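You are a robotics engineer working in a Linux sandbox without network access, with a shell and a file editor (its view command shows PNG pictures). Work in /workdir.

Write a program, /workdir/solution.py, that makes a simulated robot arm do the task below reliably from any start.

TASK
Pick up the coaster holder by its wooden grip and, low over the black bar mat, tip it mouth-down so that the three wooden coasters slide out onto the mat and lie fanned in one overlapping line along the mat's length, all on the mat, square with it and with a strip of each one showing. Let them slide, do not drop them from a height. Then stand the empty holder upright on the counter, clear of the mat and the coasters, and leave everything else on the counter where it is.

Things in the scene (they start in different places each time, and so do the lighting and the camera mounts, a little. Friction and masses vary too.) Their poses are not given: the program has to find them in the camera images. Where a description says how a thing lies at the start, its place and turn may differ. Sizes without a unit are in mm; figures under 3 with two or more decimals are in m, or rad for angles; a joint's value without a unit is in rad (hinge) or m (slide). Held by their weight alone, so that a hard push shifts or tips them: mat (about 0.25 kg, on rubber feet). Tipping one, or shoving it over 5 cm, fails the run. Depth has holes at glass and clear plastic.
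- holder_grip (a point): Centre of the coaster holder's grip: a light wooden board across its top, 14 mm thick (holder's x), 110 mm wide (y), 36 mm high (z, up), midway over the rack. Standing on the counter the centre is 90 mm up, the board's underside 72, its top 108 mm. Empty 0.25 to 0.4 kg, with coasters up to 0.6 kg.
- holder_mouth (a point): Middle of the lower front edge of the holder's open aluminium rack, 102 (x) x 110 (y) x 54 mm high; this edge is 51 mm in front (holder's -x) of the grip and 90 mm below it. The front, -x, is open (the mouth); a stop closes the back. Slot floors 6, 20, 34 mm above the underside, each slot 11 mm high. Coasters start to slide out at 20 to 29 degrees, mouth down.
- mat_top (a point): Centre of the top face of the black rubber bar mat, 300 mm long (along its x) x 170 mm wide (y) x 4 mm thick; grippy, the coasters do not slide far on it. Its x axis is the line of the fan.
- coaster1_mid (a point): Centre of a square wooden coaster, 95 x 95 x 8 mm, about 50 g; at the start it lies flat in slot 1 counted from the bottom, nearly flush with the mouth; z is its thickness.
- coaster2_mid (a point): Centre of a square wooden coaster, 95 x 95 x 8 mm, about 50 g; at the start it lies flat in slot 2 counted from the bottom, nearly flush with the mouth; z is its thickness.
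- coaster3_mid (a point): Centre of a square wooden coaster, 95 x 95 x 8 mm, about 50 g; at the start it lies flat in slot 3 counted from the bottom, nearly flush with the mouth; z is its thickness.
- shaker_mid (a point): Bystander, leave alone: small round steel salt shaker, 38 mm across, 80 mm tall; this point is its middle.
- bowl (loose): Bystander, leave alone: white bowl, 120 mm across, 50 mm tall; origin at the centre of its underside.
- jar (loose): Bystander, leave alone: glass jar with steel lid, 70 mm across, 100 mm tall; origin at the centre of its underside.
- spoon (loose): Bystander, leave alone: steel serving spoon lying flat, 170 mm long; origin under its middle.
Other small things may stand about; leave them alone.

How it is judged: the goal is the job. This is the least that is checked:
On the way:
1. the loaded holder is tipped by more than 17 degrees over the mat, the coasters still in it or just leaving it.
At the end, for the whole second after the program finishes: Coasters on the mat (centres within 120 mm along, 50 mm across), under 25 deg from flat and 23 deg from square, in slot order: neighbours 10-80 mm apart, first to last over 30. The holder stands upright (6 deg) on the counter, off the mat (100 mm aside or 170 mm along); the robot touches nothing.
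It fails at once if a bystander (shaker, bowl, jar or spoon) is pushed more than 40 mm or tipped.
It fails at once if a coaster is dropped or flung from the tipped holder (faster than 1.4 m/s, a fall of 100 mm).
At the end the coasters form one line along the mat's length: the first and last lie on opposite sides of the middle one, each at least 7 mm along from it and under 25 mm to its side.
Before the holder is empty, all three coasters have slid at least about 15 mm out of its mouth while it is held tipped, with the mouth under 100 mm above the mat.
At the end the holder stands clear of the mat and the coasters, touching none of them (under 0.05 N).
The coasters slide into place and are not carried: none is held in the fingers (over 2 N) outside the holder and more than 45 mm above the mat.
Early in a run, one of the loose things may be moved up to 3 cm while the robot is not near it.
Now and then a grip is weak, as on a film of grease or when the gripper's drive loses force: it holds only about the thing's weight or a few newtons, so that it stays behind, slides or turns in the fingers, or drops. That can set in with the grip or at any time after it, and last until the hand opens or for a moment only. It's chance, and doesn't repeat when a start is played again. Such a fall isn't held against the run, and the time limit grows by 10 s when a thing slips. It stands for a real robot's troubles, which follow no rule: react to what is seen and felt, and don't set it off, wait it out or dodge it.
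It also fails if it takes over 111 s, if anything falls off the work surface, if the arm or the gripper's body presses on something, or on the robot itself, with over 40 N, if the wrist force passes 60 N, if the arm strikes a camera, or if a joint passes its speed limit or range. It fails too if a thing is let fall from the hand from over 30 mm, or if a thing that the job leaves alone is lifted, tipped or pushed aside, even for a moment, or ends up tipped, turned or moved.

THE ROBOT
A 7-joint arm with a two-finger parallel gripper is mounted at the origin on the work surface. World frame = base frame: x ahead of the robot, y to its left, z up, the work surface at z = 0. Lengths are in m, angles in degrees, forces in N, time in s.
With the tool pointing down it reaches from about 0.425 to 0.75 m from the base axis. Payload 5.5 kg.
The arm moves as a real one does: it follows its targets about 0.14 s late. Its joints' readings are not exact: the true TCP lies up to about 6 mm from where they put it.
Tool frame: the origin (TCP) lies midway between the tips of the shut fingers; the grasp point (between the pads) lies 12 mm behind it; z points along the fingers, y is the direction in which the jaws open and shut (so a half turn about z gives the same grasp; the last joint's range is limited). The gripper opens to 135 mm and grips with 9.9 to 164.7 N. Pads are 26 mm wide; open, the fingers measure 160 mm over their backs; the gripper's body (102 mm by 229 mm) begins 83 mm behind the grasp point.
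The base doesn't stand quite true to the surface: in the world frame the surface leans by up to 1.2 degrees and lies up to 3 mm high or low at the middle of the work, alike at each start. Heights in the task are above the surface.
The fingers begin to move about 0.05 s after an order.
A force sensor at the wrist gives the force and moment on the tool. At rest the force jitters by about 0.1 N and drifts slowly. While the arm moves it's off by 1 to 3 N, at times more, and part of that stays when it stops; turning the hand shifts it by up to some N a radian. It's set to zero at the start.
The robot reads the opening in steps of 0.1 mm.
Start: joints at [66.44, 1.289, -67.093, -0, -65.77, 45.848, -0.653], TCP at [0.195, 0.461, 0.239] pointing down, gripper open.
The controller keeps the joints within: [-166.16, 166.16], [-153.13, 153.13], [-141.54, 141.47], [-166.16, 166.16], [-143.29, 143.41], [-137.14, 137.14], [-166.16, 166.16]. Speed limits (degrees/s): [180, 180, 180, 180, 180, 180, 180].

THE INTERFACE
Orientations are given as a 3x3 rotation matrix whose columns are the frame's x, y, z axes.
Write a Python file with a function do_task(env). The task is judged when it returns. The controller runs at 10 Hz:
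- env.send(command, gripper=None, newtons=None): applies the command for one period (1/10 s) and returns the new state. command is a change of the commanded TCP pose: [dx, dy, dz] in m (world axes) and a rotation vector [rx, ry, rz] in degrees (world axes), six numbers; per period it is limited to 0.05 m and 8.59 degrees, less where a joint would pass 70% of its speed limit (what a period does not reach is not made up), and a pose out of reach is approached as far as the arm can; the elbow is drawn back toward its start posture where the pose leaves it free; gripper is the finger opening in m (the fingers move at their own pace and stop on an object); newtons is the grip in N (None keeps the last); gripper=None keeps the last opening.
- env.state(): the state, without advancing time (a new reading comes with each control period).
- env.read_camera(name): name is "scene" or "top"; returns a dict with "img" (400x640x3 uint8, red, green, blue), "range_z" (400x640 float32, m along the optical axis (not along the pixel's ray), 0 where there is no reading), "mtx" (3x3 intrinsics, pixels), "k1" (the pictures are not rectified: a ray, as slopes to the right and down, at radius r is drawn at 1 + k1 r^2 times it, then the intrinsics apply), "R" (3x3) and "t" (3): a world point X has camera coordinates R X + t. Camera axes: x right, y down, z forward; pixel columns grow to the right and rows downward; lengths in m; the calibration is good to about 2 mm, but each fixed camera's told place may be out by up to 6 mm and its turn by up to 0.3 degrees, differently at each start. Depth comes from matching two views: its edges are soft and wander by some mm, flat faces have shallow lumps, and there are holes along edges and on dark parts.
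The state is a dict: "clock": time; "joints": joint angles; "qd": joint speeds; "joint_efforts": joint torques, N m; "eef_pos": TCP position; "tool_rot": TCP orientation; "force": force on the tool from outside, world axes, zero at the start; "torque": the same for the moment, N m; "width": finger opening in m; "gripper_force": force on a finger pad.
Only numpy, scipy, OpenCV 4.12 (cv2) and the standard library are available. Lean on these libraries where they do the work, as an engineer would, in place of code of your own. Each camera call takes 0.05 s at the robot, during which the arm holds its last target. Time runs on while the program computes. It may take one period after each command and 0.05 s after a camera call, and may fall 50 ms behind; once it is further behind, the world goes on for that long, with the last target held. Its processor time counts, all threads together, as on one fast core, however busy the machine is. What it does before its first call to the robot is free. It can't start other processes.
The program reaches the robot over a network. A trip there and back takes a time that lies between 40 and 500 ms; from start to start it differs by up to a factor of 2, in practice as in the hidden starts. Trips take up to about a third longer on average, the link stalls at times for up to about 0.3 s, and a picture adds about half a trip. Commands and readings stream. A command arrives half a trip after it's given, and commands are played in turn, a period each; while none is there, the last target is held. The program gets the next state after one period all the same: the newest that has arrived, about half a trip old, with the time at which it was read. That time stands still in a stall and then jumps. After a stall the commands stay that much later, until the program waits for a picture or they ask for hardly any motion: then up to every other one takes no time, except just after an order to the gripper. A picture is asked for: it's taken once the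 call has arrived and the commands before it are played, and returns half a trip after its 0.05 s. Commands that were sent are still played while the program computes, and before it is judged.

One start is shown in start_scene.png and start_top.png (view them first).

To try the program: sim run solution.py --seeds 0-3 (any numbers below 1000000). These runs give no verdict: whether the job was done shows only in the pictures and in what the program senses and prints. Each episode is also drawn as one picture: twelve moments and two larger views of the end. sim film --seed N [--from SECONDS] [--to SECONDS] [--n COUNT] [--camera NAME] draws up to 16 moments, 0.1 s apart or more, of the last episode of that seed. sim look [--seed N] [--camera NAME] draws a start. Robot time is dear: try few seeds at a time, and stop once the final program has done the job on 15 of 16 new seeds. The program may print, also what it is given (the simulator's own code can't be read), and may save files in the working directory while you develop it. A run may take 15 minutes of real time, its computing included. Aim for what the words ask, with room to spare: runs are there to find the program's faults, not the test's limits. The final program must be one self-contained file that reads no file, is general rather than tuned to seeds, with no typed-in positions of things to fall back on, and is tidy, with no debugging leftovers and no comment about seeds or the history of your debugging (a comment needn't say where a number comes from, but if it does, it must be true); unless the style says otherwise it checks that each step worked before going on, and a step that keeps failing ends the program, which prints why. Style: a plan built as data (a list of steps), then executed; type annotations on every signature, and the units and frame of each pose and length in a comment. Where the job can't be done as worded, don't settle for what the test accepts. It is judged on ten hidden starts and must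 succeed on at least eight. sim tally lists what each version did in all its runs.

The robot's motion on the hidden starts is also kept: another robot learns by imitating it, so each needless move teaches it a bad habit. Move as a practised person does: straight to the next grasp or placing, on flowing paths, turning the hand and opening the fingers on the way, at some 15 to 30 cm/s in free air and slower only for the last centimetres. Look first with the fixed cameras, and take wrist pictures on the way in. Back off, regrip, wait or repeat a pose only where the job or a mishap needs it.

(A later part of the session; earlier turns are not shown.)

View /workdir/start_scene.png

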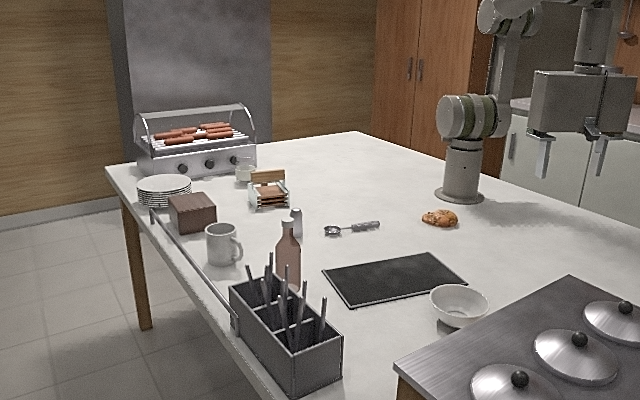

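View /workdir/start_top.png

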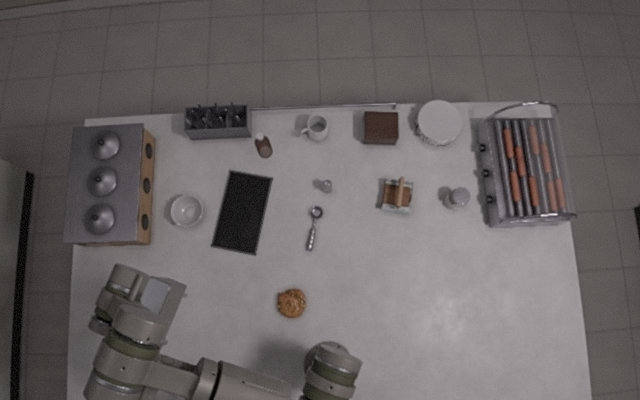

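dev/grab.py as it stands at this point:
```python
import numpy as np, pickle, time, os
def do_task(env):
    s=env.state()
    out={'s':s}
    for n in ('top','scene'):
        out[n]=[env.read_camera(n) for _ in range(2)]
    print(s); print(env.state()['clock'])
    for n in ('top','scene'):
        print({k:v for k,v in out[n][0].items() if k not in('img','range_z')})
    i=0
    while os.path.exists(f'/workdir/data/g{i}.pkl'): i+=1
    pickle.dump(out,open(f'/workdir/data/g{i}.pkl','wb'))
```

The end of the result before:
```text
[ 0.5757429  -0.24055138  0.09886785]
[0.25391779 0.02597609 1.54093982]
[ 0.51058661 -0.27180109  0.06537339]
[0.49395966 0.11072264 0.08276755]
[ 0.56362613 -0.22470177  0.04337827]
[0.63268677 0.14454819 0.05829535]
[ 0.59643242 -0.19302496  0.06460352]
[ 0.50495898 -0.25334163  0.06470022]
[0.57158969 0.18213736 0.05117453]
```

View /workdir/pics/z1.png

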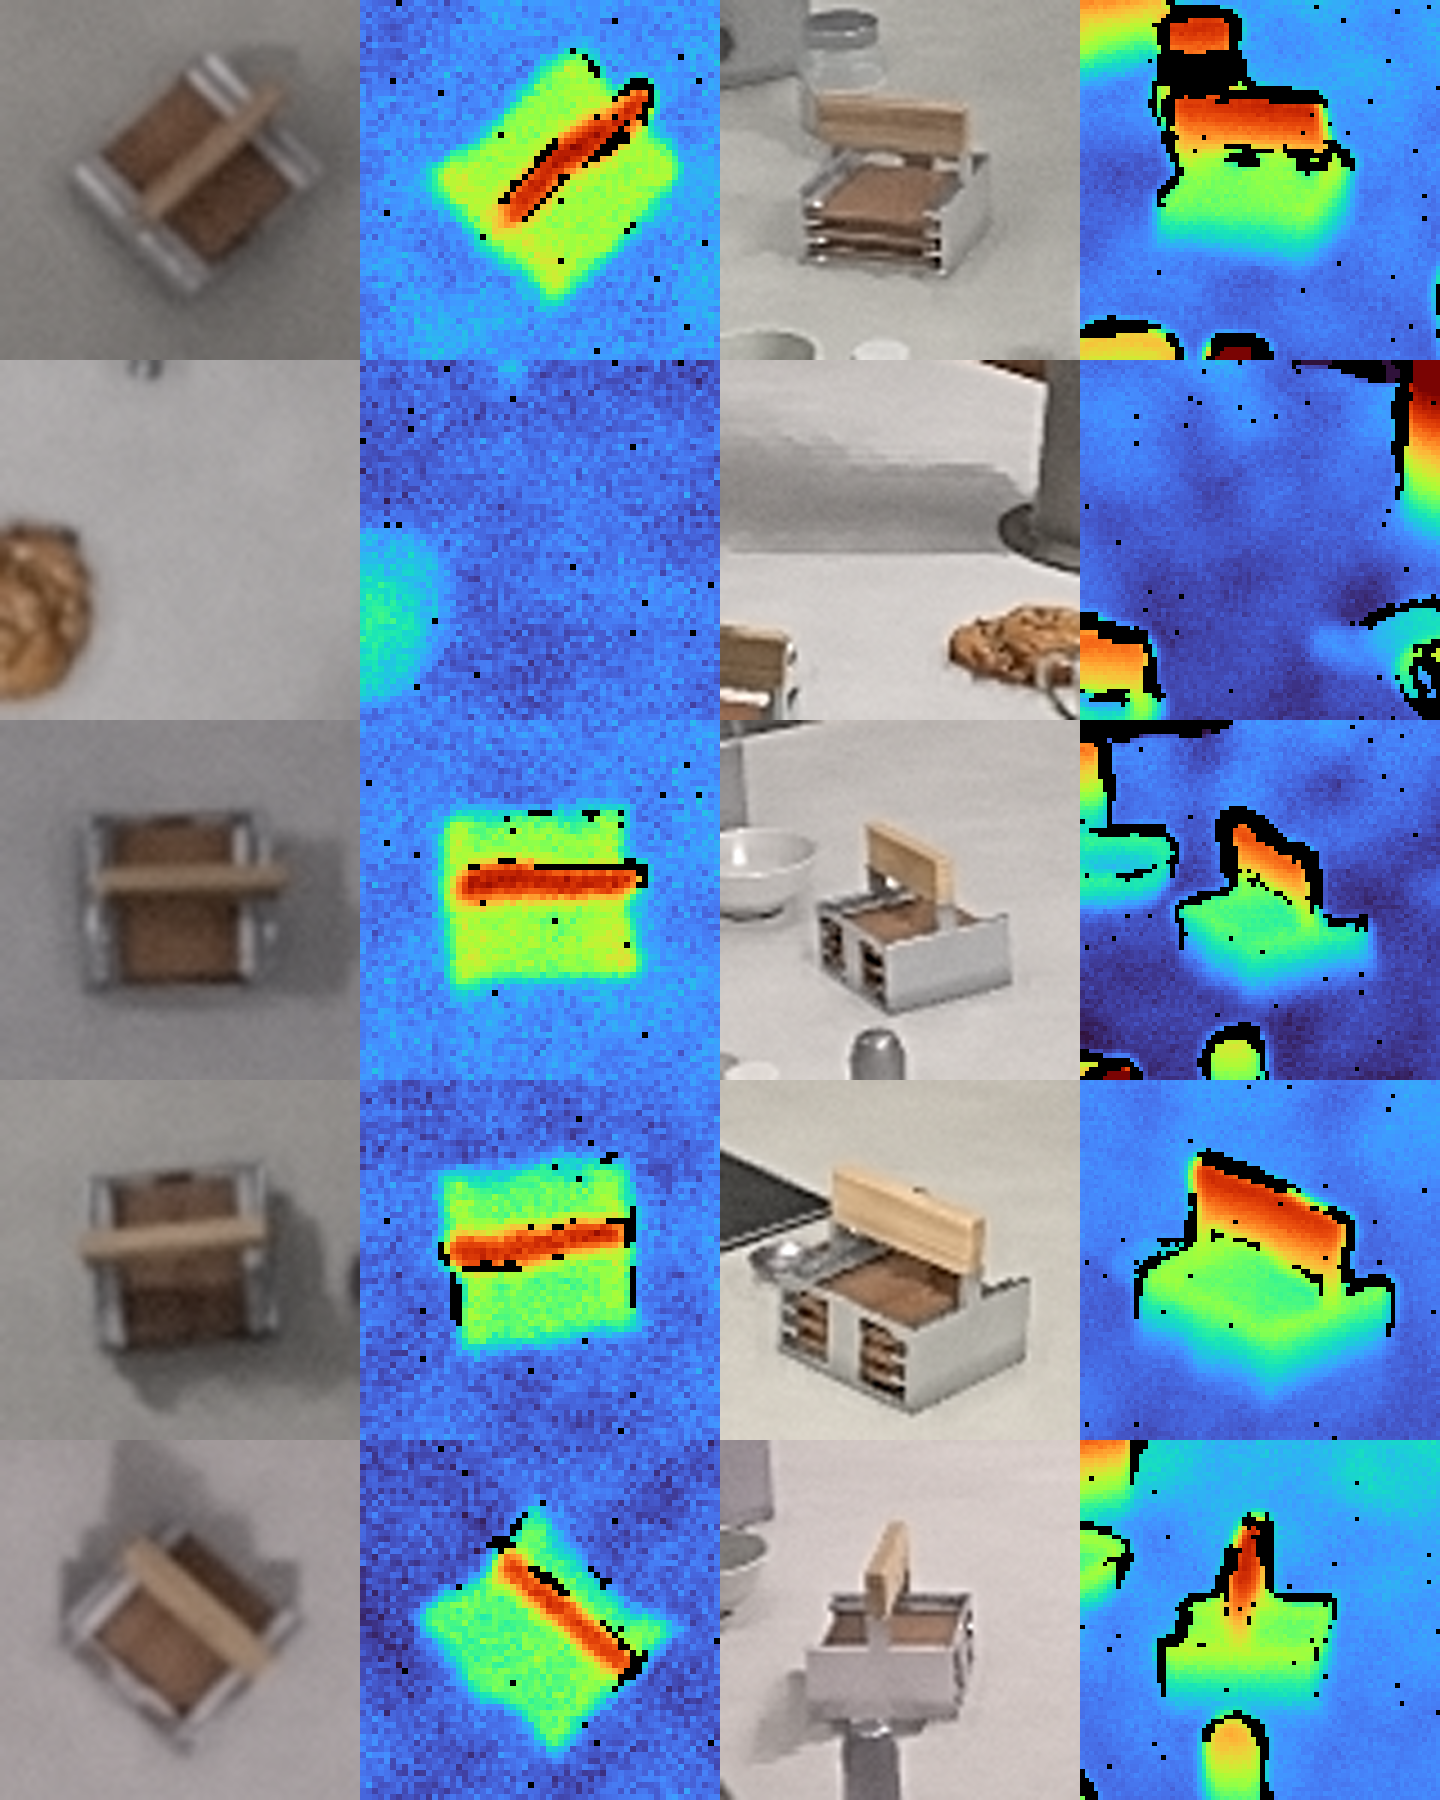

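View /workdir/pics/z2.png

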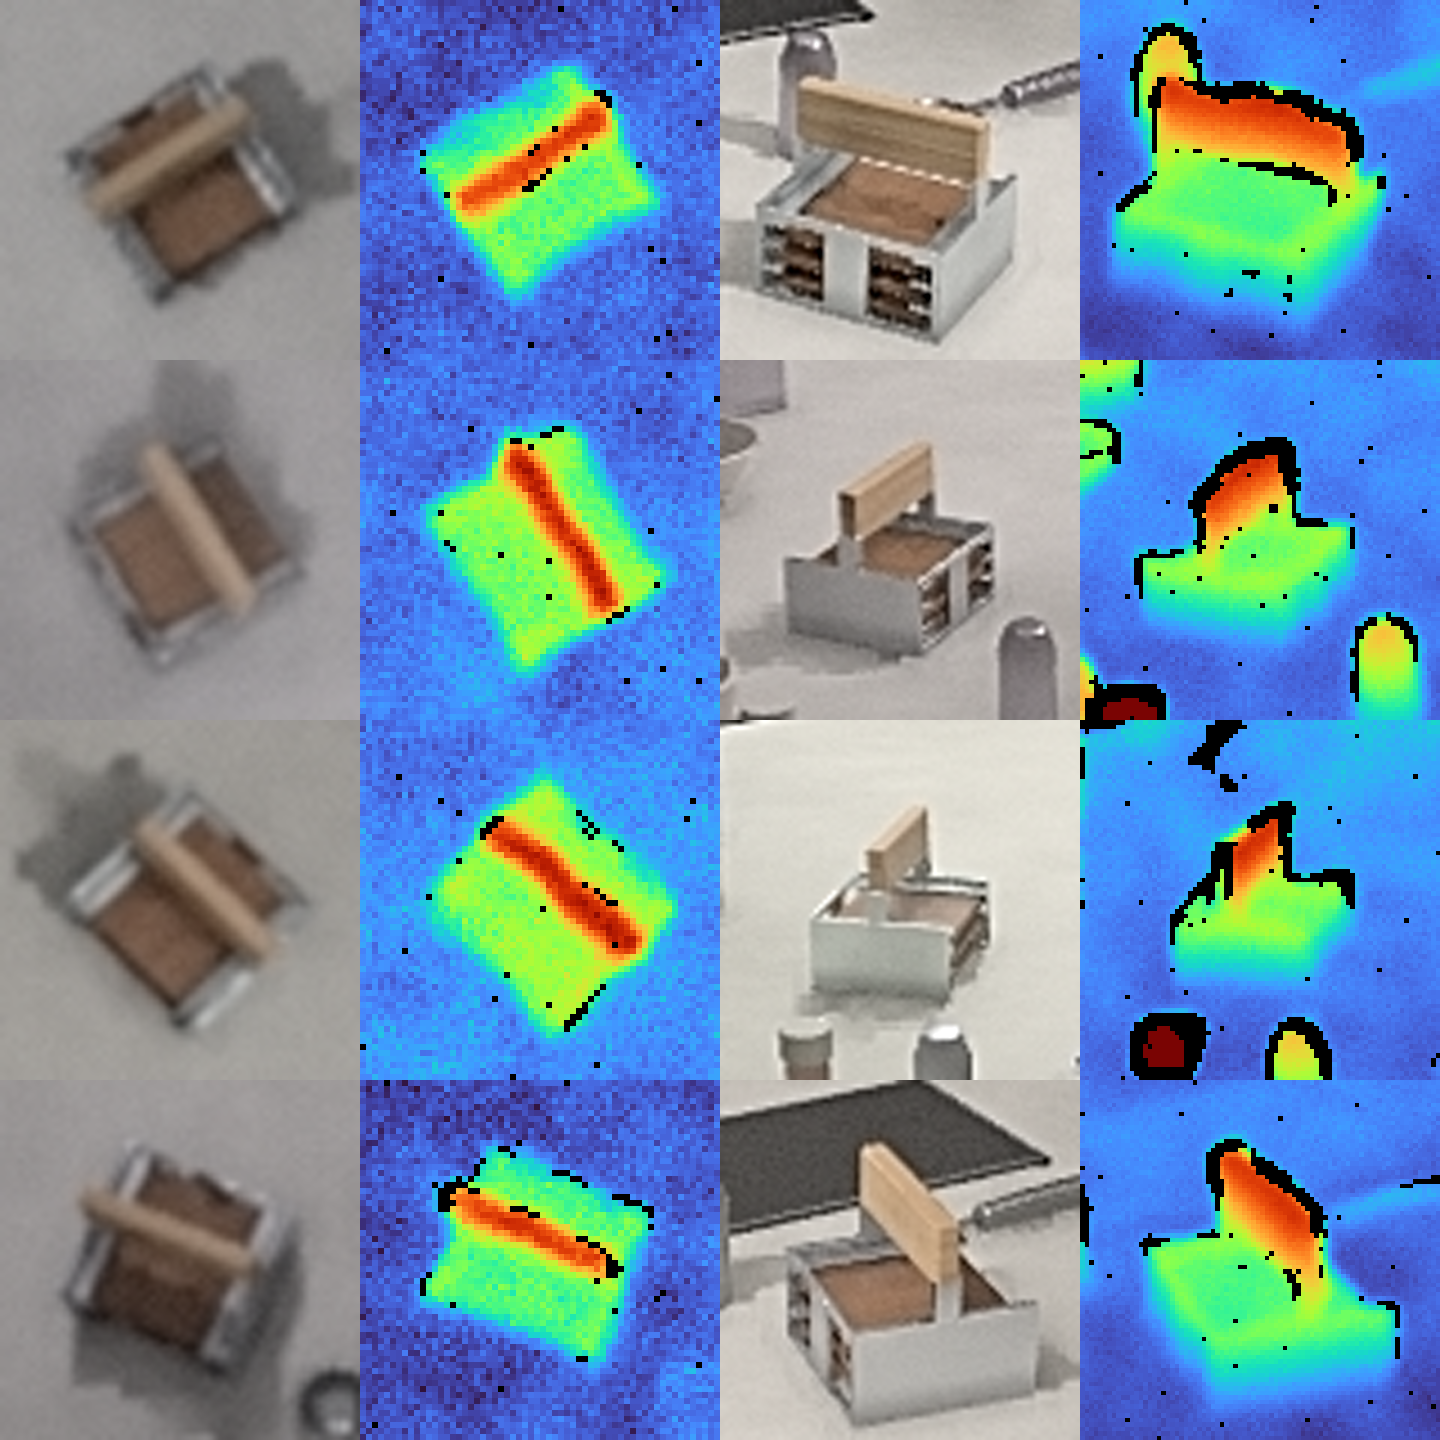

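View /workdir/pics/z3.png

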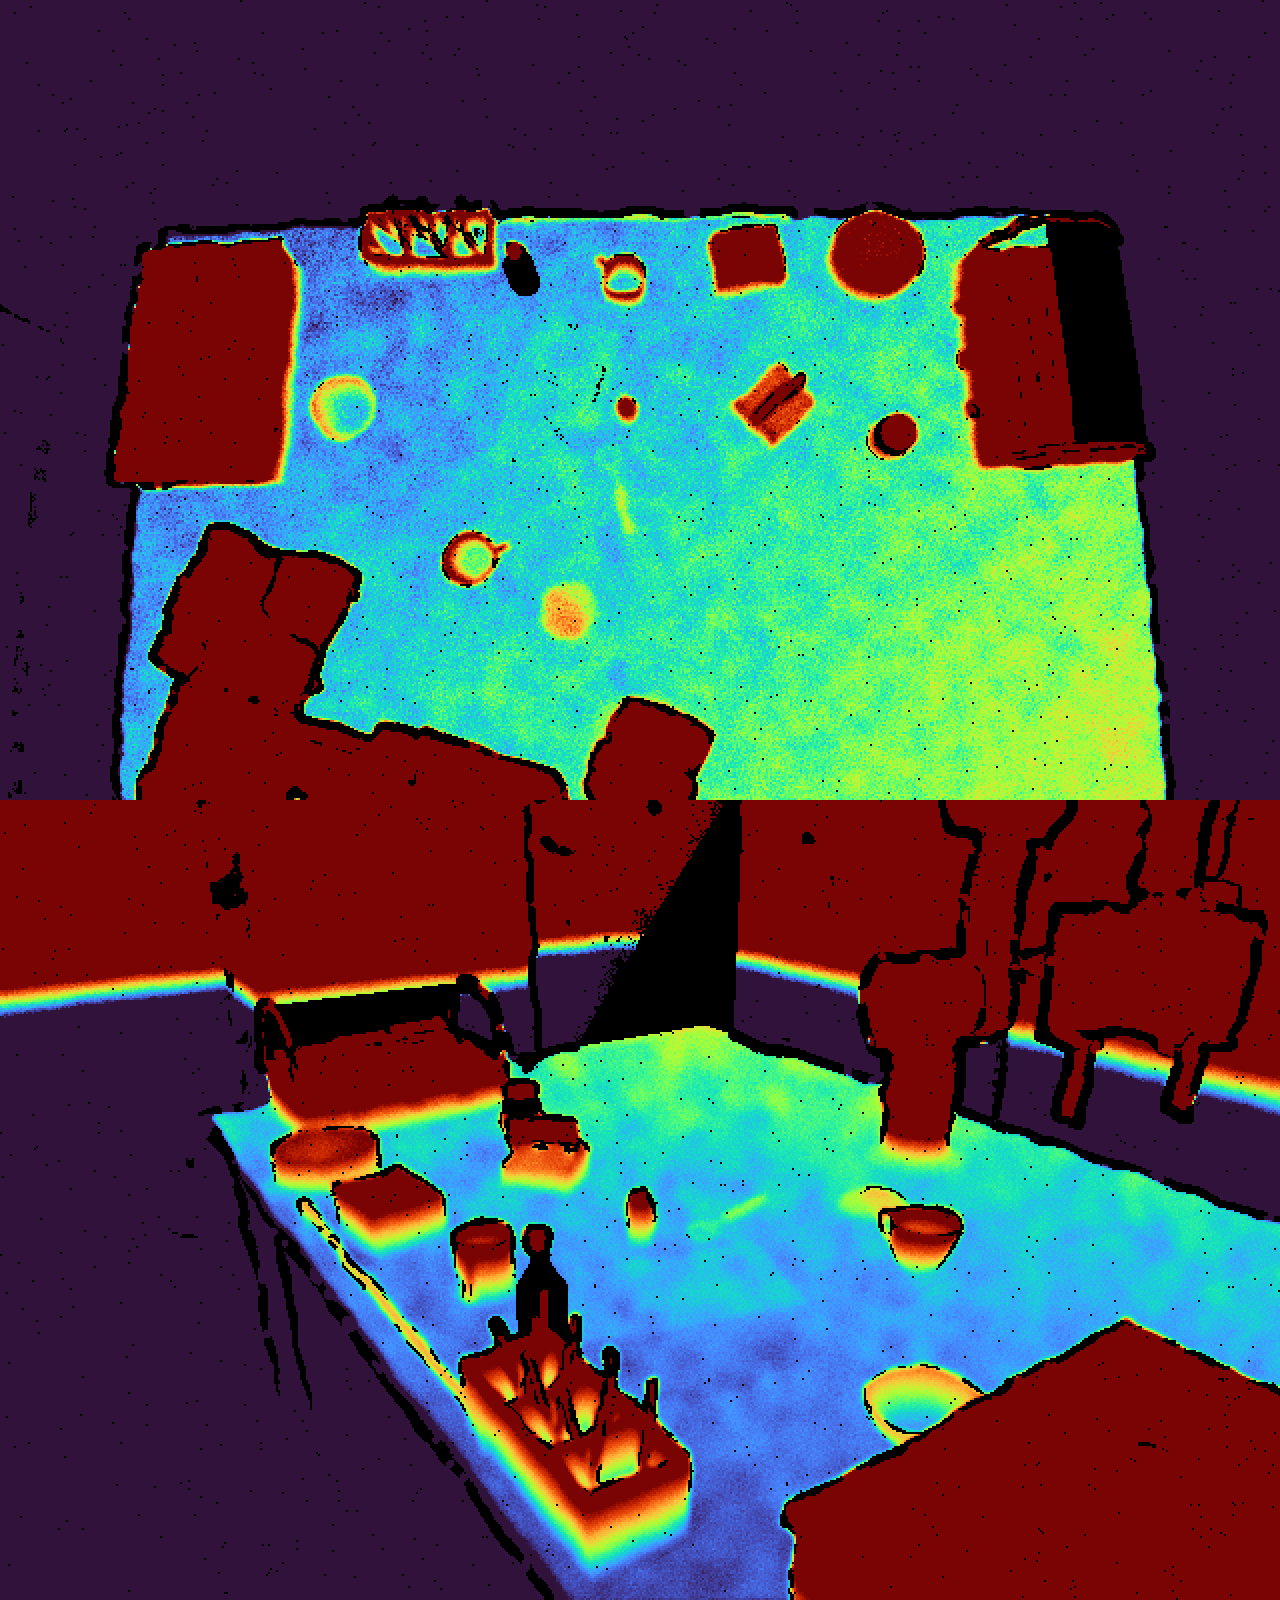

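```bash
cd /workdir; python3 -c "
import cv2;print(cv2.imread('pics/look_1.png').shape)"; sim look --seed 5 --camera foo; sim look --seed 5 --camera scene; sim film --seed 5 --n 1; ls pics; cat > dev/common.py <<'E'
import pickle,cv2,numpy as np,glob
def load(i): return pickle.load(open(f'/workdir/data/g{i}.pkl','rb'))
def cloud(c):
    v,u=np.mgrid[:400,:640]; K=c['mtx']
    d=np.stack([(u-K[0,2])/K[0,0],(v-K[1,2])/K[1,1]],-1); p=d.copy()
    for _ in range(8): p=d/(1+c['k1']*(p**2).sum(-1,keepdims=True))
    X=np.concatenate([p,np.ones((400,640,1))],-1)*c['range_z'][...,None]
    return (X-c['t'])@c['R']
def proj(c,X):
    p=X@c['R'].T+c['t']; p=p[...,:2]/p[...,2:]; p=p*(1+c['k1']*(p**2).sum(-1,keepdims=True))
    return p*np.diag(c['mtx'])[:2]+c['mtx'][:2,2]
E
cat > dev/m3.py <<'E'
from common import *
r=[]
for i,n,(u,v) in[(5,'scene',(336,240)),(1,'scene',(358,222)),(0,'scene',(272,178)),(7,'scene',(291,184)),(7,'top',(388,219)),(0,'top',(387,201))]:
    g=load(i); h=36 if n=='scene' else 28
    im=np.mean([c['img'] for c in g[n]],0).astype(np.uint8)[v-h:v+h,u-h:u+h,::-1]
    r.append(cv2.resize(im,(600,600),interpolation=cv2.INTER_LANCZOS4))
cv2.imwrite('pics/z1.png',np.vstack([np.hstack(r[:3]),np.hstack(r[3:])]))
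for n in('top','scene'): c=g[n][0];print(-c['R'].T@c['t'])
E
python3 dev/m3.py
```

View /workdir/pics/z1.png

```text
(400, 640, 3)
picture: /workdir/pics/look_3.png
picture: /workdir/pics/part_0_5.png
all_scene.png
all_top.png
look_1.png
look_3.png
part_0_5.png
z1.png
z2.png
z3.png
[0.27116449 0.01509666 1.51982283]
[1.24715639 1.00266664 0.58393354]
refused: cameras: scene, top
```

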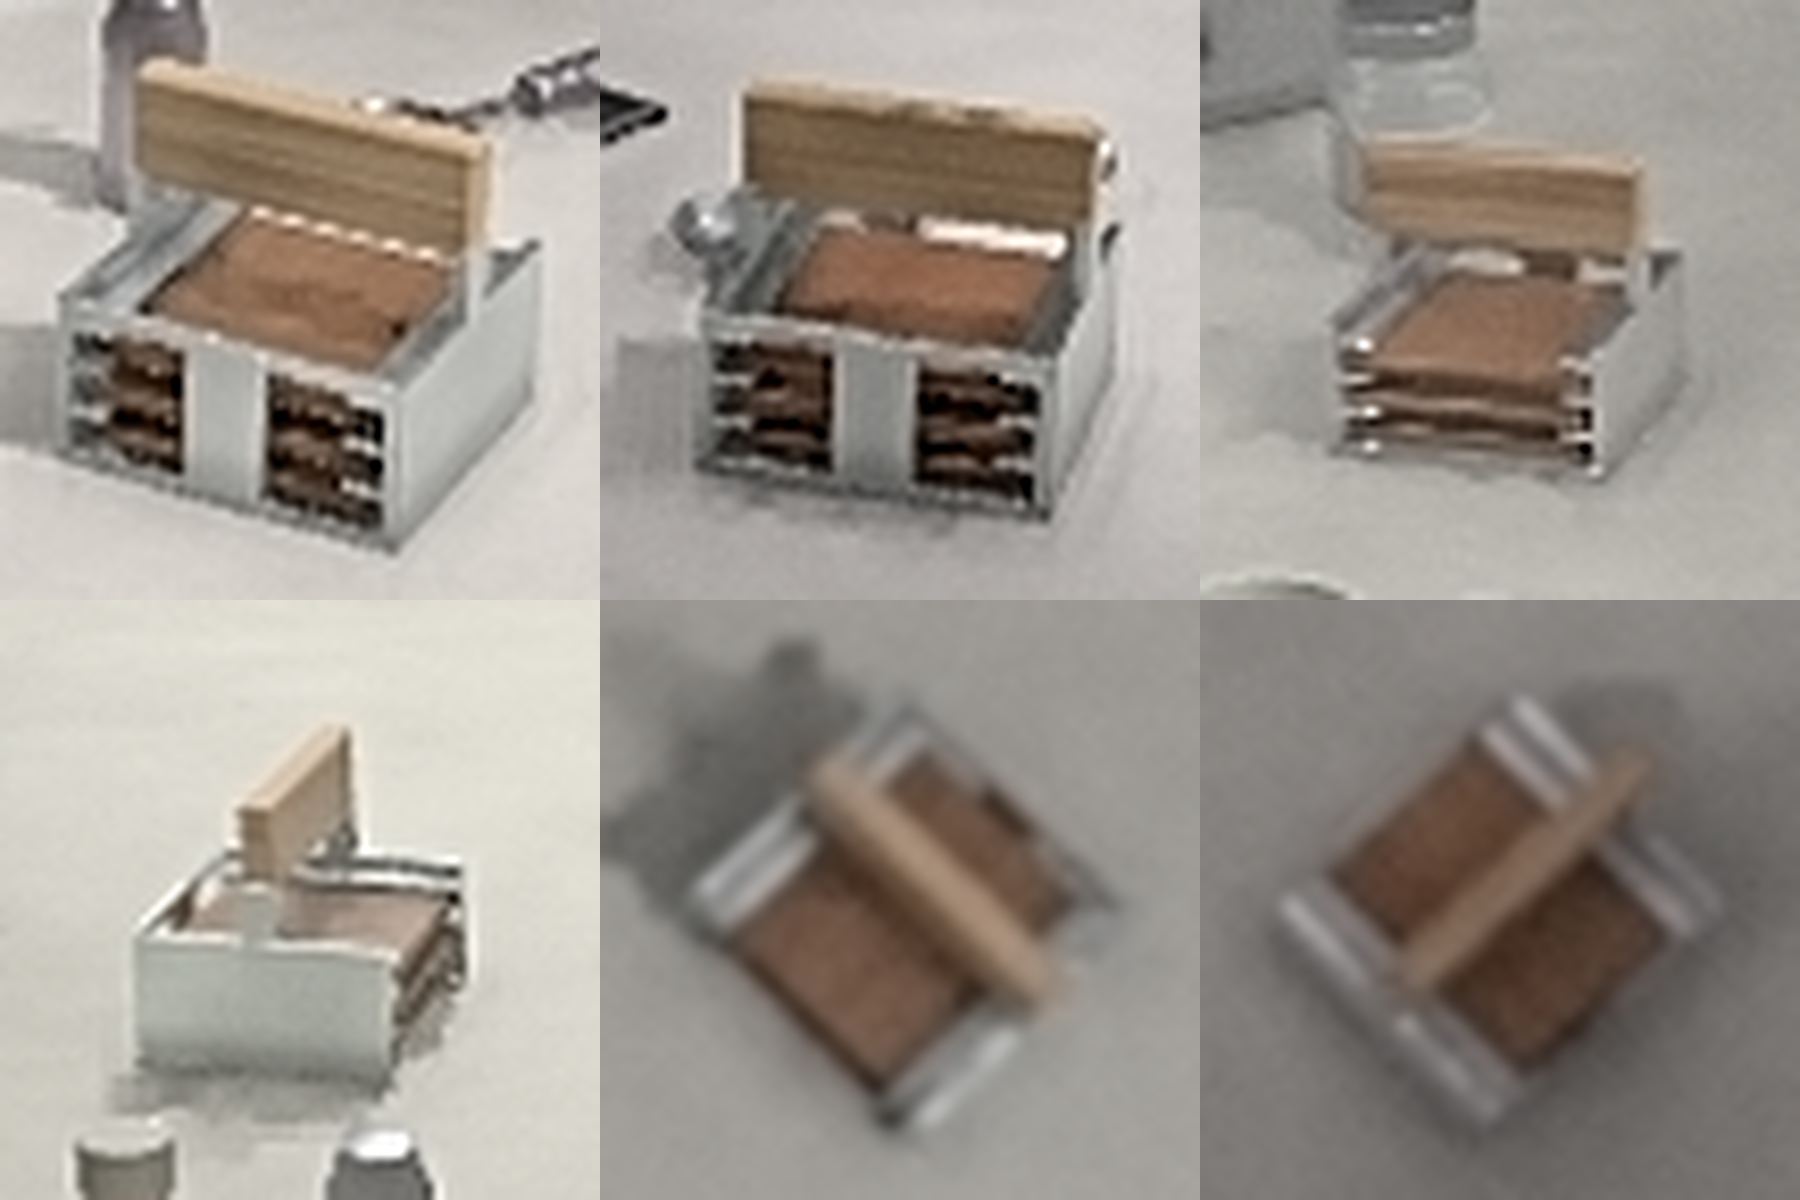

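```bash
cd /workdir; sed -i 's/for _ in range(2)/for _ in range(1)/' dev/grab.py; sim run dev/grab.py --seeds 10-33 >/dev/null; ls data | wc -l
cat > dev/kin.py <<'E'
import numpy as np, pickle
from scipy.spatial.transform import Rotation as Ro
def do_task(env):
    s=env.state(); p=s['eef_pos'].copy(); R=Ro.from_matrix(s['tool_rot']); log=[]
    def go(q,yaw,tilt,n,g=None):
        nonlocal p,R
        Q=Ro.from_euler('z',yaw,degrees=True)*Ro.from_euler('y',-tilt,degrees=True)*Ro.from_matrix([[0,1,0],[1,0,0],[0,0,-1]])
        dp=np.array(q)-p; dr=(Q*R.inv()).as_rotvec(degrees=True)
        u=np.linspace(0,1,n+1); u=np.diff(u*u*(3-2*u))
        for k in list(u)+[0]*5:
            s=env.send(list(dp*k)+list(dr*k),g); p=p+dp*k; R=Ro.from_rotvec(dr*k,degrees=True)*R; log.append((s,p.copy(),R.as_matrix()))
        print(np.round(s['eef_pos']-p,4),np.round((Ro.from_matrix(s['tool_rot'])*R.inv()).as_rotvec(degrees=True),2),np.round(s['joints'],1),np.round(s['force'],1),s['width'])
    go([.5,.15,.25],10,0,32,.06)
    go([.5,.15,.22],-20,36,12)
    go([.42,.1,.2],0,36,8)
    go([.62,-.15,.25],20,10,18)
    go([.5,-.15,.3],0,-35,14)
    pickle.dump(log,open('/workdir/data/kin.pkl','wb'))
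E
sim run dev/kin.py --seeds 2
```

```text
34
seed 2: ran (12.36 s)
  peaks (forces smoothed over 0.04 s; joint_speed as a share of its limit): {'wrist_N': 1.26, 'joint_speed': 0.48}
  printed:
    [-0.0007  0.0013  0.0006] [ 0.02 -0.05  0.2 ] [ 16.2   4.9 -62.3   0.  -64.1  48.7  96. ] [-1.7  0.4  0.1] 0.060000000000000005
    [ 0.0019 -0.001   0.0017] [-0.13  0.28 -0.18] [  50.3  -24.6 -103.7  -33.5  -67.8   20.1  157.7] [-1.9  1.  -0.8] 0.060000000000000005
    [ 0.0025 -0.0001  0.0027] [-0.25 -0.25 -0.34] [  43.9  -55.4 -121.   -24.5  -79.4    7.7  129.3] [-1.8 -0.1 -0.9] 0.060000000000000005
    [-0.0002  0.0041  0.0006] [ 0.19 -0.38 -0.01] [-19.3  12.7 -55.9   6.8 -57.4  45.9  52.7] [-1.7 -0.1 -0.1] 0.060000000000000005
    [ 0.0012 -0.0016  0.0013] [-0.06 -0.38 -0.04] [-10.7  50.2 -13.4 -12.2 -39.3 110.7  70.6] [-1.4  0.5  1.4] 0.060000000000000005
seed 2 drawn, picture: /workdir/pics/film_35_2.png
1 run
```

View /workdir/pics/film_35_2.png

```bash
cd /workdir; cat > dev/fitkin.py <<'E'
import pickle,numpy as np,itertools
from scipy.spatial.transform import Rotation as Ro
L=pickle.load(open('data/kin.pkl','rb'))
q=np.radians([l[0]['joints'] for l in L]); P=np.array([l[0]['eef_pos'] for l in L]); R=np.array([l[0]['tool_rot'] for l in L])
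best=[]
for sg in itertools.product([1,-1],repeat=6):
    sg=(1,)+sg; F=[];M=np.eye(3)[None]
    for i,a in enumerate('zyyzyyz'):
        M=M@Ro.from_euler(a,q[:,i]*sg[i]).as_matrix(); F.append(M)
    T=M.transpose(0,2,1)@R; best.append((T.std(0).max(),sg,T.mean(0),F))
e,sg,T,F=min(best,key=lambda b:b[0]); print(e,sg,T.round(3))
A=np.concatenate([np.tile(np.eye(3)[:,2:],(len(q),1,1)),F[0][:,:,:2],F[1][:,:,[0,2]],F[2][:,:,:1],F[3][:,:,:],F[4][:,:,[0,2]],F[6]],2).reshape(-1,14)
x=np.linalg.lstsq(A,P.ravel(),rcond=1e-5)[0];print(x.round(4),np.abs(A@x-P.ravel()).max())
for l in L[:45]: print(round(l[0]['clock'],2),(l[0]['eef_pos']-l[1]).round(3),l[0]['force'].round(1),l[0]['torque'].round(2),l[0]['width'])
E
python3 dev/fitkin.py
```

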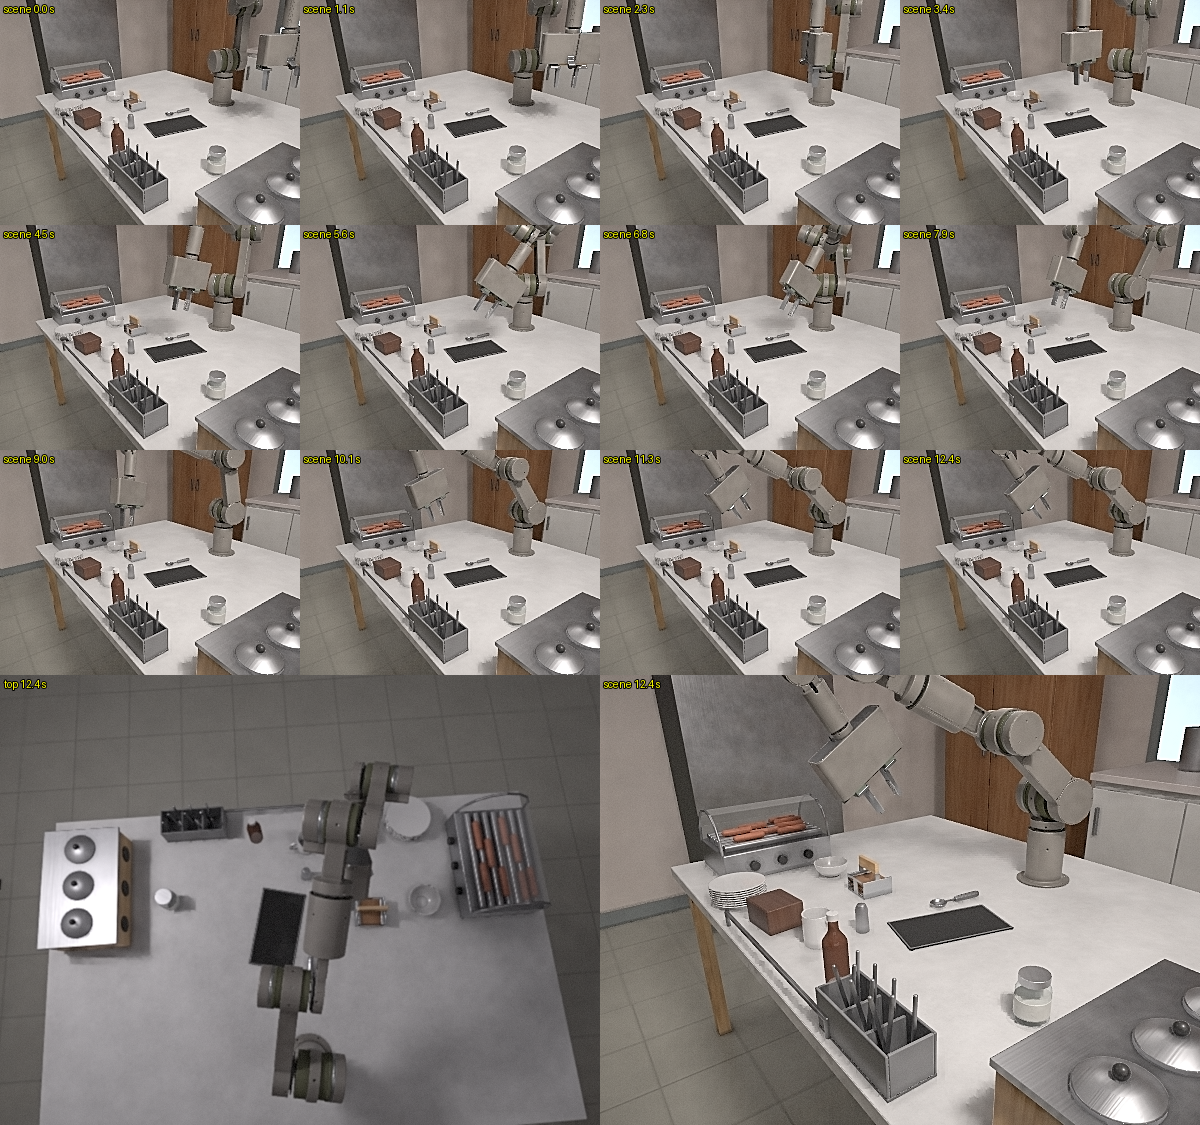

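```text
2.4893574390978213e-16 (1, 1, -1, 1, -1, 1, 1) [[ 1. -0. -0.]
 [ 0.  1.  0.]
 [ 0. -0.  1.]]
[ 0.2785 -0.      0.0212  0.      0.3138 -0.     -0.     -0.0155  0.4247
 -0.      0.1367  0.     -0.      0.415 ] 6.106226635438361e-16
0.0 [-0.001  0.001 -0.   ] [0. 0. 0.] [ 0.  0. -0.] 0.13520000000000001
0.03 [-0.003  0.003 -0.   ] [-0.1 -0.1  0. ] [ 0.   -0.   -0.01] 0.13520000000000001
0.17 [-0.008  0.008 -0.   ] [-0.  0. -0.] [-0.   -0.   -0.01] 0.13520000000000001
0.29 [-0.013  0.013 -0.001] [0.  0.1 0. ] [0.   0.   0.01] 0.11810000000000001
0.38 [-0.02   0.02  -0.001] [-0.5  0.2 -0.2] [0.03 0.05 0.01] 0.1018
0.47 [-0.027  0.028 -0.   ] [-0.2  0.5 -0.6] [ 0.01  0.05 -0.  ] 0.0816
0.59 [-0.032  0.034  0.   ] [-0.1  0.7  0.5] [0.06 0.03 0.  ] 0.0629
0.68 [-0.038  0.039 -0.   ] [-0.4  0.4 -0.3] [-0.01  0.05  0.  ] 0.060500000000000005
0.78 [-0.043  0.045 -0.001] [-0.4 -0.4  0.4] [0.03 0.03 0.01] 0.0601
0.88 [-0.047  0.049 -0.001] [ 0.6 -0.4  0.7] [0.02 0.03 0.01] 0.060000000000000005
0.97 [-0.053  0.054 -0.001] [-0.8  0.1  1.5] [0.02 0.03 0.  ] 0.060000000000000005
1.08 [-0.055  0.056 -0.001] [-0.1 -0.8 -0.3] [0.03 0.02 0.01] 0.060000000000000005
1.18 [-0.058  0.06  -0.001] [-1.5 -1.  -0.6] [0.03 0.03 0.01] 0.060000000000000005
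1.28 [-0.06   0.062 -0.001] [-0.5 -1.7 -0.2] [0.02 0.03 0.01] 0.060000000000000005
1.35 [-0.067  0.069 -0.001] [-1.6 -0.6 -1.3] [0.02 0.02 0.02] 0.060000000000000005
1.48 [-0.065  0.067 -0.001] [ 0.1 -0.2 -1.6] [0.02 0.02 0.02] 0.060000000000000005
1.57 [-0.066  0.068 -0.001] [-1.1  0.4  0.2] [0.02 0.02 0.02] 0.060000000000000005
1.65 [-0.07   0.072 -0.001] [-1.  -0.3 -0.2] [0.03 0.02 0.01] 0.060000000000000005
1.78 [-0.065  0.068 -0.001] [-0.7 -0.3 -0.5] [0.03 0.02 0.01] 0.060000000000000005
1.88 [-0.065  0.067 -0.002] [-0.7 -0.6  0.9] [0.02 0.01 0.02] 0.060000000000000005
1.98 [-0.065  0.065 -0.002] [-2.2  0.2 -0.7] [0.03 0.   0.01] 0.060000000000000005
2.08 [-0.064  0.063 -0.002] [-0.8 -0.6 -0.1] [0.01 0.04 0.01] 0.060000000000000005
2.18 [-0.062  0.061 -0.002] [-0.9  1.5 -0.4] [-0.01  0.06  0.02] 0.060000000000000005
2.28 [-0.059  0.059 -0.002] [ 0.2 -0.8 -0.3] [0.02 0.02 0.01] 0.060000000000000005
2.39 [-0.055  0.055 -0.001] [-2.7  0.  -0. ] [0.03 0.01 0.01] 0.060000000000000005
2.46 [-0.055  0.055 -0.001] [-2.2 -0.9 -0.3] [0.02 0.01 0.01] 0.060000000000000005
2.59 [-0.047  0.047 -0.001] [-1.4  0.2  0.3] [ 0.02 -0.    0.01] 0.060000000000000005
2.66 [-0.046  0.046 -0.001] [-2.4  0.1 -0.9] [ 0.02 -0.01  0.01] 0.060000000000000005
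2.77 [-0.04   0.039 -0.001] [-1.7  1.1 -1.4] [ 0.02 -0.01  0.  ] 0.060000000000000005
2.88 [-0.032  0.032 -0.   ] [-2.6  0.4 -0.3] [ 0.02 -0.02  0.01] 0.060000000000000005
2.97 [-0.027  0.027 -0.   ] [-1.4 -0.6  0.7] [ 0.02 -0.01  0.01] 0.060000000000000005
3.08 [-0.019  0.019  0.   ] [-1.4  0.2 -0.1] [ 0.02 -0.02  0.01] 0.060000000000000005
3.18 [-0.013  0.012  0.   ] [-1.3 -0.4  0.2] [ 0.01 -0.02  0.01] 0.060000000000000005
3.28 [-0.008  0.007  0.001] [-1.5 -0.2 -0.6] [ 0.01 -0.01 -0.  ] 0.060000000000000005
3.38 [-0.004  0.004  0.001] [-1.8 -0.2  0.7] [-0.   -0.03 -0.01] 0.060000000000000005
3.49 [-0.001  0.002  0.001] [-1.8  0.1  0.1] [ 0.02 -0.03  0.  ] 0.060000000000000005
3.57 [-0.001  0.001  0.001] [-1.7  0.4  0.1] [ 0.04 -0.02  0.01] 0.060000000000000005
3.63 [-0.     0.001  0.001] [-1.7  0.2  0.1] [ 0.05 -0.01  0.  ] 0.060000000000000005
3.77 [-0.     0.001  0.003] [-1.9  0.4  0.1] [ 0.04 -0.01  0.  ] 0.060000000000000005
3.88 [-0.     0.001  0.005] [-1.9  0.3  0.2] [ 0.05 -0.01  0.01] 0.060000000000000005
3.98 [0.    0.001 0.008] [-1.6  0.7  0. ] [ 0.06 -0.01  0.01] 0.060000000000000005
4.08 [-0.    -0.001  0.011] [-1.6 -1.2 -0. ] [-0.06  0.04  0.01] 0.060000000000000005
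4.17 [ 0.002 -0.002  0.014] [-2.4  0.4  0.2] [ 0.03 -0.03  0.01] 0.060000000000000005
4.26 [ 0.003 -0.001  0.016] [-0.4  0.2  0.4] [ 0.05  0.03 -0.  ] 0.060000000000000005
4.38 [ 0.002 -0.001  0.017] [-2.3  0.1 -0. ] [0.06 0.18 0.01] 0.060000000000000005
```

```bash
cd /workdir; cat > dev/per.py <<'E'
from __future__ import annotations
from dataclasses import dataclass, field
import cv2
import numpy as np
from scipy import ndimage, optimize
from scipy.spatial.transform import Rotation

Array = np.ndarray
cv2.setNumThreads(1)

GRID_LOW = np.array([0.10, -0.60]); GRID_SHAPE=(200,300); CELL=0.004

def turn(yaw):
    c,s=np.cos(yaw),np.sin(yaw)
    return np.array([[c,-s,0],[s,c,0],[0,0,1.]])

class View:
    rays = {}
    def __init__(self, name, shot, plane=None):
        self.name=name; self.img=shot['img']; self.depth=shot['range_z']
        self.K=shot['mtx']; self.k1=shot['k1']; self.R=shot['R']; self.t=shot['t']
        if name not in View.rays:
            v,u=np.mgrid[:400,:640].astype(np.float32)
            d=np.stack([(u-self.K[0,2])/self.K[0,0],(v-self.K[1,2])/self.K[1,1]],-1).astype(np.float32)
            r2=(d**2).sum(-1); k=np.ones_like(r2)
            for _ in range(6): k=1+np.float32(self.k1)*r2/k**2
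            View.rays[name]=np.dstack([d/k[...,None],np.ones_like(k)])
        X=(View.rays[name]*self.depth[...,None]-self.t.astype(np.float32))@self.R.astype(np.float32)
        self.valid=self.depth>0
        if plane is None:
            P=X[::4,::4][self.valid[::4,::4]]
            P=P[(P[:,0]>.2)&(P[:,0]<.85)&(abs(P[:,1])<.5)&(abs(P[:,2])<.035)].astype(float)
            A=np.c_[P[:,:2],np.ones(len(P))]; keep=np.ones(len(P),bool)
            for tol in (.012,.008,.006,.006):
                plane=np.linalg.lstsq(A[keep],P[keep,2],rcond=None)[0]; keep=abs(A@plane-P[:,2])<tol
        self.plane=plane
        # counter frame
        n=np.array([-plane[0],-plane[1],1]); n/=np.linalg.norm(n)
        self.tilt=Rotation.align_vectors([n],[[0,0,1]])[0].as_matrix()
        o=np.array([0,0,plane[2]])
        self.points=(X-o.astype(np.float32))@self.tilt.astype(np.float32)
        self.t=self.t+self.R@o; self.R=self.R@self.tilt
        self.eye=-self.R.T@self.t
    def project(self,X):
        p=X@self.R.T+self.t; p=p[...,:2]/p[...,2:]
        return p*(1+self.k1*(p**2).sum(-1,keepdims=True))*np.diag(self.K)[:2]+self.K[:2,2]

def warmth(img):
    f=img.astype(np.float32); return (f[...,0]-f[...,2])/(f.sum(-1)+30)

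def rough_holder(view):
    z=view.points[...,2]; x=view.points[...,0]; y=view.points[...,1]
    area=view.valid&(x>.25)&(x<.85)&(abs(y)<.55)
    w=warmth(view.img); w=w-np.median(w[area&(abs(z)<.01)])
    m=area&(z>.080)&(z<.130)&(w>.05)
    n,lab=cv2.connectedComponents(cv2.dilate(m.astype(np.uint8),np.ones((3,3))))
    out=[]
    for i in range(1,n):
        P=view.points[(lab==i)&m]
        if len(P)<25: continue
        c=P[:,:2].mean(0); ev,V=np.linalg.eigh(np.cov(P[:,:2].T)); size=np.sqrt(12*ev)
        out.append((abs(size[1]-.11)+2*abs(size[0]-.016),c,np.arctan2(V[1,0],V[0,0]),size,len(P)))
    out.sort(key=lambda o:o[0]); return out

def find_mat(view):
    g=np.stack(np.meshgrid(np.arange(.15,.95,.002),np.arange(-.55,.55,.002),indexing='ij'),-1)
    uv=view.project(np.dstack([g,np.full(g.shape[:2],.004)])).astype(np.float32)
    im=cv2.remap(cv2.cvtColor(view.img,cv2.COLOR_RGB2GRAY),uv,None,cv2.INTER_LINEAR)
    dark=im<.55*np.median(im)
    dark=cv2.morphologyEx(dark.astype(np.uint8),cv2.MORPH_OPEN,np.ones((7,7)))
    out=[]
    for c in cv2.findContours(dark,cv2.RETR_EXTERNAL,cv2.CHAIN_APPROX_SIMPLE)[0]:
        (cy,cx),(a,b),ang=cv2.minAreaRect(c)
        out.append((abs(max(a,b)*.002-.3)+abs(min(a,b)*.002-.17),.15+cx*.002,-.55+cy*.002,a*2,b*2,ang))
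    return sorted(out)
E
cat > dev/t1.py <<'E'
from common import load
from per import *
import time
np.set_printoptions(precision=3,suppress=True,linewidth=200)
for i in range(34):
    g=load(i); t=time.time(); v=View('top',g['top'][0]); s=View('scene',g['scene'][0]); o=rough_holder(v); m=find_mat(v)
    print(i,v.plane*1e3,s.plane*1e3,[(np.round(k[0],3).item()) for k in o[:2]],o[0][1],np.degrees(o[0][2]).round(),o[0][3],np.array(m[0]),round(m[1][0],2) if len(m)>1 else 0,round(time.time()-t,2))
E
python3 dev/t1.py
```

```text
0 [-10.588 -13.482   9.73 ] [-14.494 -11.744   6.378] [0.014] [ 0.582 -0.246] -140.0 [0.015 0.099] [  0.016   0.617   0.146 161.84  291.68   16.26 ] 0.18 0.13
1 [-12.815  -9.673   1.846] [ -9.84  -12.597  -4.701] [0.017] [0.523 0.151] -147.0 [0.017 0.094] [  0.007   0.613  -0.13  296.554 166.435  74.56 ] 0.17 0.06
2 [ -7.973 -13.355   5.561] [ -9.962 -10.188  -7.431] [0.012] [ 0.517 -0.263] 177.0 [0.017 0.101] [  0.011   0.482   0.082 164.924 293.953  14.036] 0.17 0.07
3 [-12.762 -19.826   7.777] [-10.016 -16.224   4.419] [0.014] [0.498 0.114] -172.0 [0.017 0.098] [  0.011   0.544  -0.147 293.283 165.385  87.109] 0.19 0.06
4 [-12.592 -14.924   0.573] [-14.26  -13.967   9.826] [0.021, 0.112] [ 0.563 -0.23 ] 141.0 [0.015 0.091] [  0.009   0.685   0.12  165.549 295.289  14.485] 0.15 0.06
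5 [-11.999 -13.464   5.69 ] [-14.629 -18.277   7.308] [0.016] [0.637 0.146] -151.0 [0.019 0.1  ] [  0.01    0.573  -0.254 164.871 294.863   7.8  ] 0.17 0.06
6 [-10.453 -17.433   4.535] [ -8.253 -14.457   2.953] [0.011] [ 0.6   -0.196] -58.0 [0.017 0.102] [  0.013   0.618   0.234 164.734 292.163   4.236] 0.16 0.06
7 [-12.275 -13.144   7.924] [ -8.617 -18.506   1.79 ] [0.024, 0.103] [ 0.505 -0.259] -48.0 [0.02  0.095] [  0.014   0.571   0.152 292.777 163.617  80.327] 0.17 0.07
8 [-10.545 -15.287   3.043] [-16.175 -12.871   5.676] [0.016] [0.58  0.187] 162.0 [0.016 0.094] [  0.01    0.466  -0.071 165.528 294.665   8.973] 0.1 0.07
9 [ -9.893 -14.533   5.562] [ -9.728 -11.087  -1.092] [0.011] [0.684 0.206] -112.0 [0.018 0.103] [  0.014   0.624  -0.143 293.355 163.061  80.611] 0.19 0.05
10 [-10.31  -10.897  -2.628] [ -7.369 -13.527   2.087] [0.011] [ 0.601 -0.262] -60.0 [0.019 0.105] [  0.012   0.705   0.084 165.356 292.675  12.426] 0.18 0.07
11 [ -7.394 -11.651  -1.983] [ -7.373 -16.205  -0.729] [0.009] [0.665 0.26 ] -47.0 [0.014 0.106] [  0.012   0.614  -0.207 164.699 293.059  11.041] 0.12 0.07
12 [ -8.219 -15.114   8.42 ] [ -8.181 -16.341   2.782] [0.012, 0.091] [0.621 0.3  ] 173.0 [0.016 0.099] [  0.006   0.638  -0.285 167.45  296.528   7.765] 0.18 0.06
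13 [-15.527 -14.599  10.354] [-14.34  -16.221   7.134] [0.004] [ 0.463 -0.288] -97.0 [0.015 0.113] [  0.012   0.542   0.125 163.929 293.618  16.066] 0.15 0.06
14 [ -9.862 -16.748   9.2  ] [ -8.966 -10.497   0.504] [0.02] [0.56  0.197] -136.0 [0.019 0.097] [  0.016   0.628  -0.287 291.748 162.443  77.574] 0.09 0.06
15 [-14.823 -12.366   3.588] [ -8.295 -12.642   2.469] [0.014] [ 0.492 -0.337] -83.0 [0.016 0.097] [  0.018   0.572   0.226 160.136 291.497   4.485] 0.16 0.06
16 [-16.636 -10.63   12.261] [-11.704 -10.538  -5.645] [0.023, 0.067] [ 0.657 -0.127] 165.0 [0.019 0.093] [  0.013   0.523   0.189 163.438 293.532  15.461] 0.11 0.06
17 [-10.681 -18.72   -0.232] [-11.561 -11.964  -3.44 ] [0.006] [0.504 0.132] -90.0 [0.016 0.104] [  0.017   0.577  -0.237 161.906 291.3     5.315] 0.16 0.07
18 [-10.836 -12.818  -0.489] [ -7.19  -13.646  -6.647] [0.033] [0.619 0.229] -53.0 [0.01  0.089] [  0.014   0.6    -0.198 162.565 293.16   14.676] 0.13 0.06
19 [ -9.668 -14.24    1.529] [-14.845 -16.169   7.009] [0.016] [0.523 0.364] -164.0 [0.018 0.098] [  0.014   0.58   -0.262 163.518 292.566  14.517] 0.12 0.06
20 [-11.859 -19.673   0.081] [ -8.35  -17.349   7.462] [0.011] [0.516 0.259] -71.0 [0.015 0.102] [  0.014   0.572  -0.214 292.    164.     90.   ] 0.16 0.06
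21 [-8.563 -9.413  8.3  ] [ -7.306 -10.933   1.818] [0.013, 0.086] [ 0.495 -0.205] -76.0 [0.017 0.099] [  0.018   0.626   0.27  160.074 291.528  14.036] 0.19 0.06
22 [ -9.921 -13.205   7.955] [-14.061 -13.624   2.575] [0.02] [0.565 0.179] -78.0 [0.012 0.098] [  0.01    0.499  -0.219 295.099 165.259  84.89 ] 0.14 0.06
23 [-11.047 -13.423   6.393] [-11.924 -11.324   4.309] [0.018] [ 0.503 -0.133] 153.0 [0.017 0.094] [  0.013   0.53    0.333 163.608 293.023  13.671] 0.11 0.06
24 [-12.275 -12.775   1.494] [-14.088 -18.284   8.819] [0.023] [0.604 0.156] -107.0 [0.018 0.092] [  0.012   0.537  -0.114 294.    164.     90.   ] 0.17 0.06
25 [-13.875 -15.576  -5.259] [-11.417 -13.703   1.442] [0.021] [ 0.455 -0.295] -136.0 [0.013 0.095] [  0.019   0.584   0.1   160.869 290.623   4.214] 0.11 0.06
26 [-13.147 -10.133   1.015] [-11.298 -12.179  -1.685] [0.017] [ 0.602 -0.131] 165.0 [0.017 0.096] [  0.008   0.512   0.303 294.21  167.943  82.875] 0.12 0.06
27 [ -9.309 -18.693   5.256] [ -8.009 -13.123  -3.245] [0.005] [0.553 0.182] 177.0 [0.017 0.107] [  0.018   0.645  -0.136 160.66  291.342   5.906] 0.07 0.06
28 [-11.425 -12.71    4.013] [-13.349 -12.213   3.763] [0.025] [ 0.546 -0.114] -71.0 [0.016 0.086] [  0.01    0.533   0.174 164.887 294.691  15.255] 0.1 0.06
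29 [-14.495 -14.156   4.265] [-12.611 -14.288   4.397] [0.011, 0.141] [ 0.504 -0.259] -151.0 [0.015 0.1  ] [  0.013   0.449   0.171 163.487 293.497   7.853] 0.14 0.07
30 [-10.712 -14.946  -3.792] [-13.391 -16.62    6.932] [0.01] [ 0.609 -0.225] -100.0 [0.014 0.104] [  0.011   0.551   0.167 294.78  164.014  86.682] 0.12 0.06
31 [-12.635 -11.029   7.184] [-13.757 -16.966  12.506] [0.018, 0.094] [0.503 0.199] -77.0 [0.013 0.097] [  0.01    0.564  -0.101 165.028 294.785   6.203] 0.1 0.06
32 [ -7.487 -13.104   9.402] [-12.608 -16.102  10.84 ] [0.012, 0.061] [0.663 0.273] -74.0 [0.014 0.102] [  0.018   0.602  -0.273 161.734 290.297   1.123] 0.18 0.06
33 [-12.786 -15.063  14.637] [-13.426 -14.147   4.38 ] [0.021] [0.63 0.21] -152.0 [0.021 0.098] [  0.011   0.557  -0.142 165.205 293.858   8.616] 0.18 0.06
```

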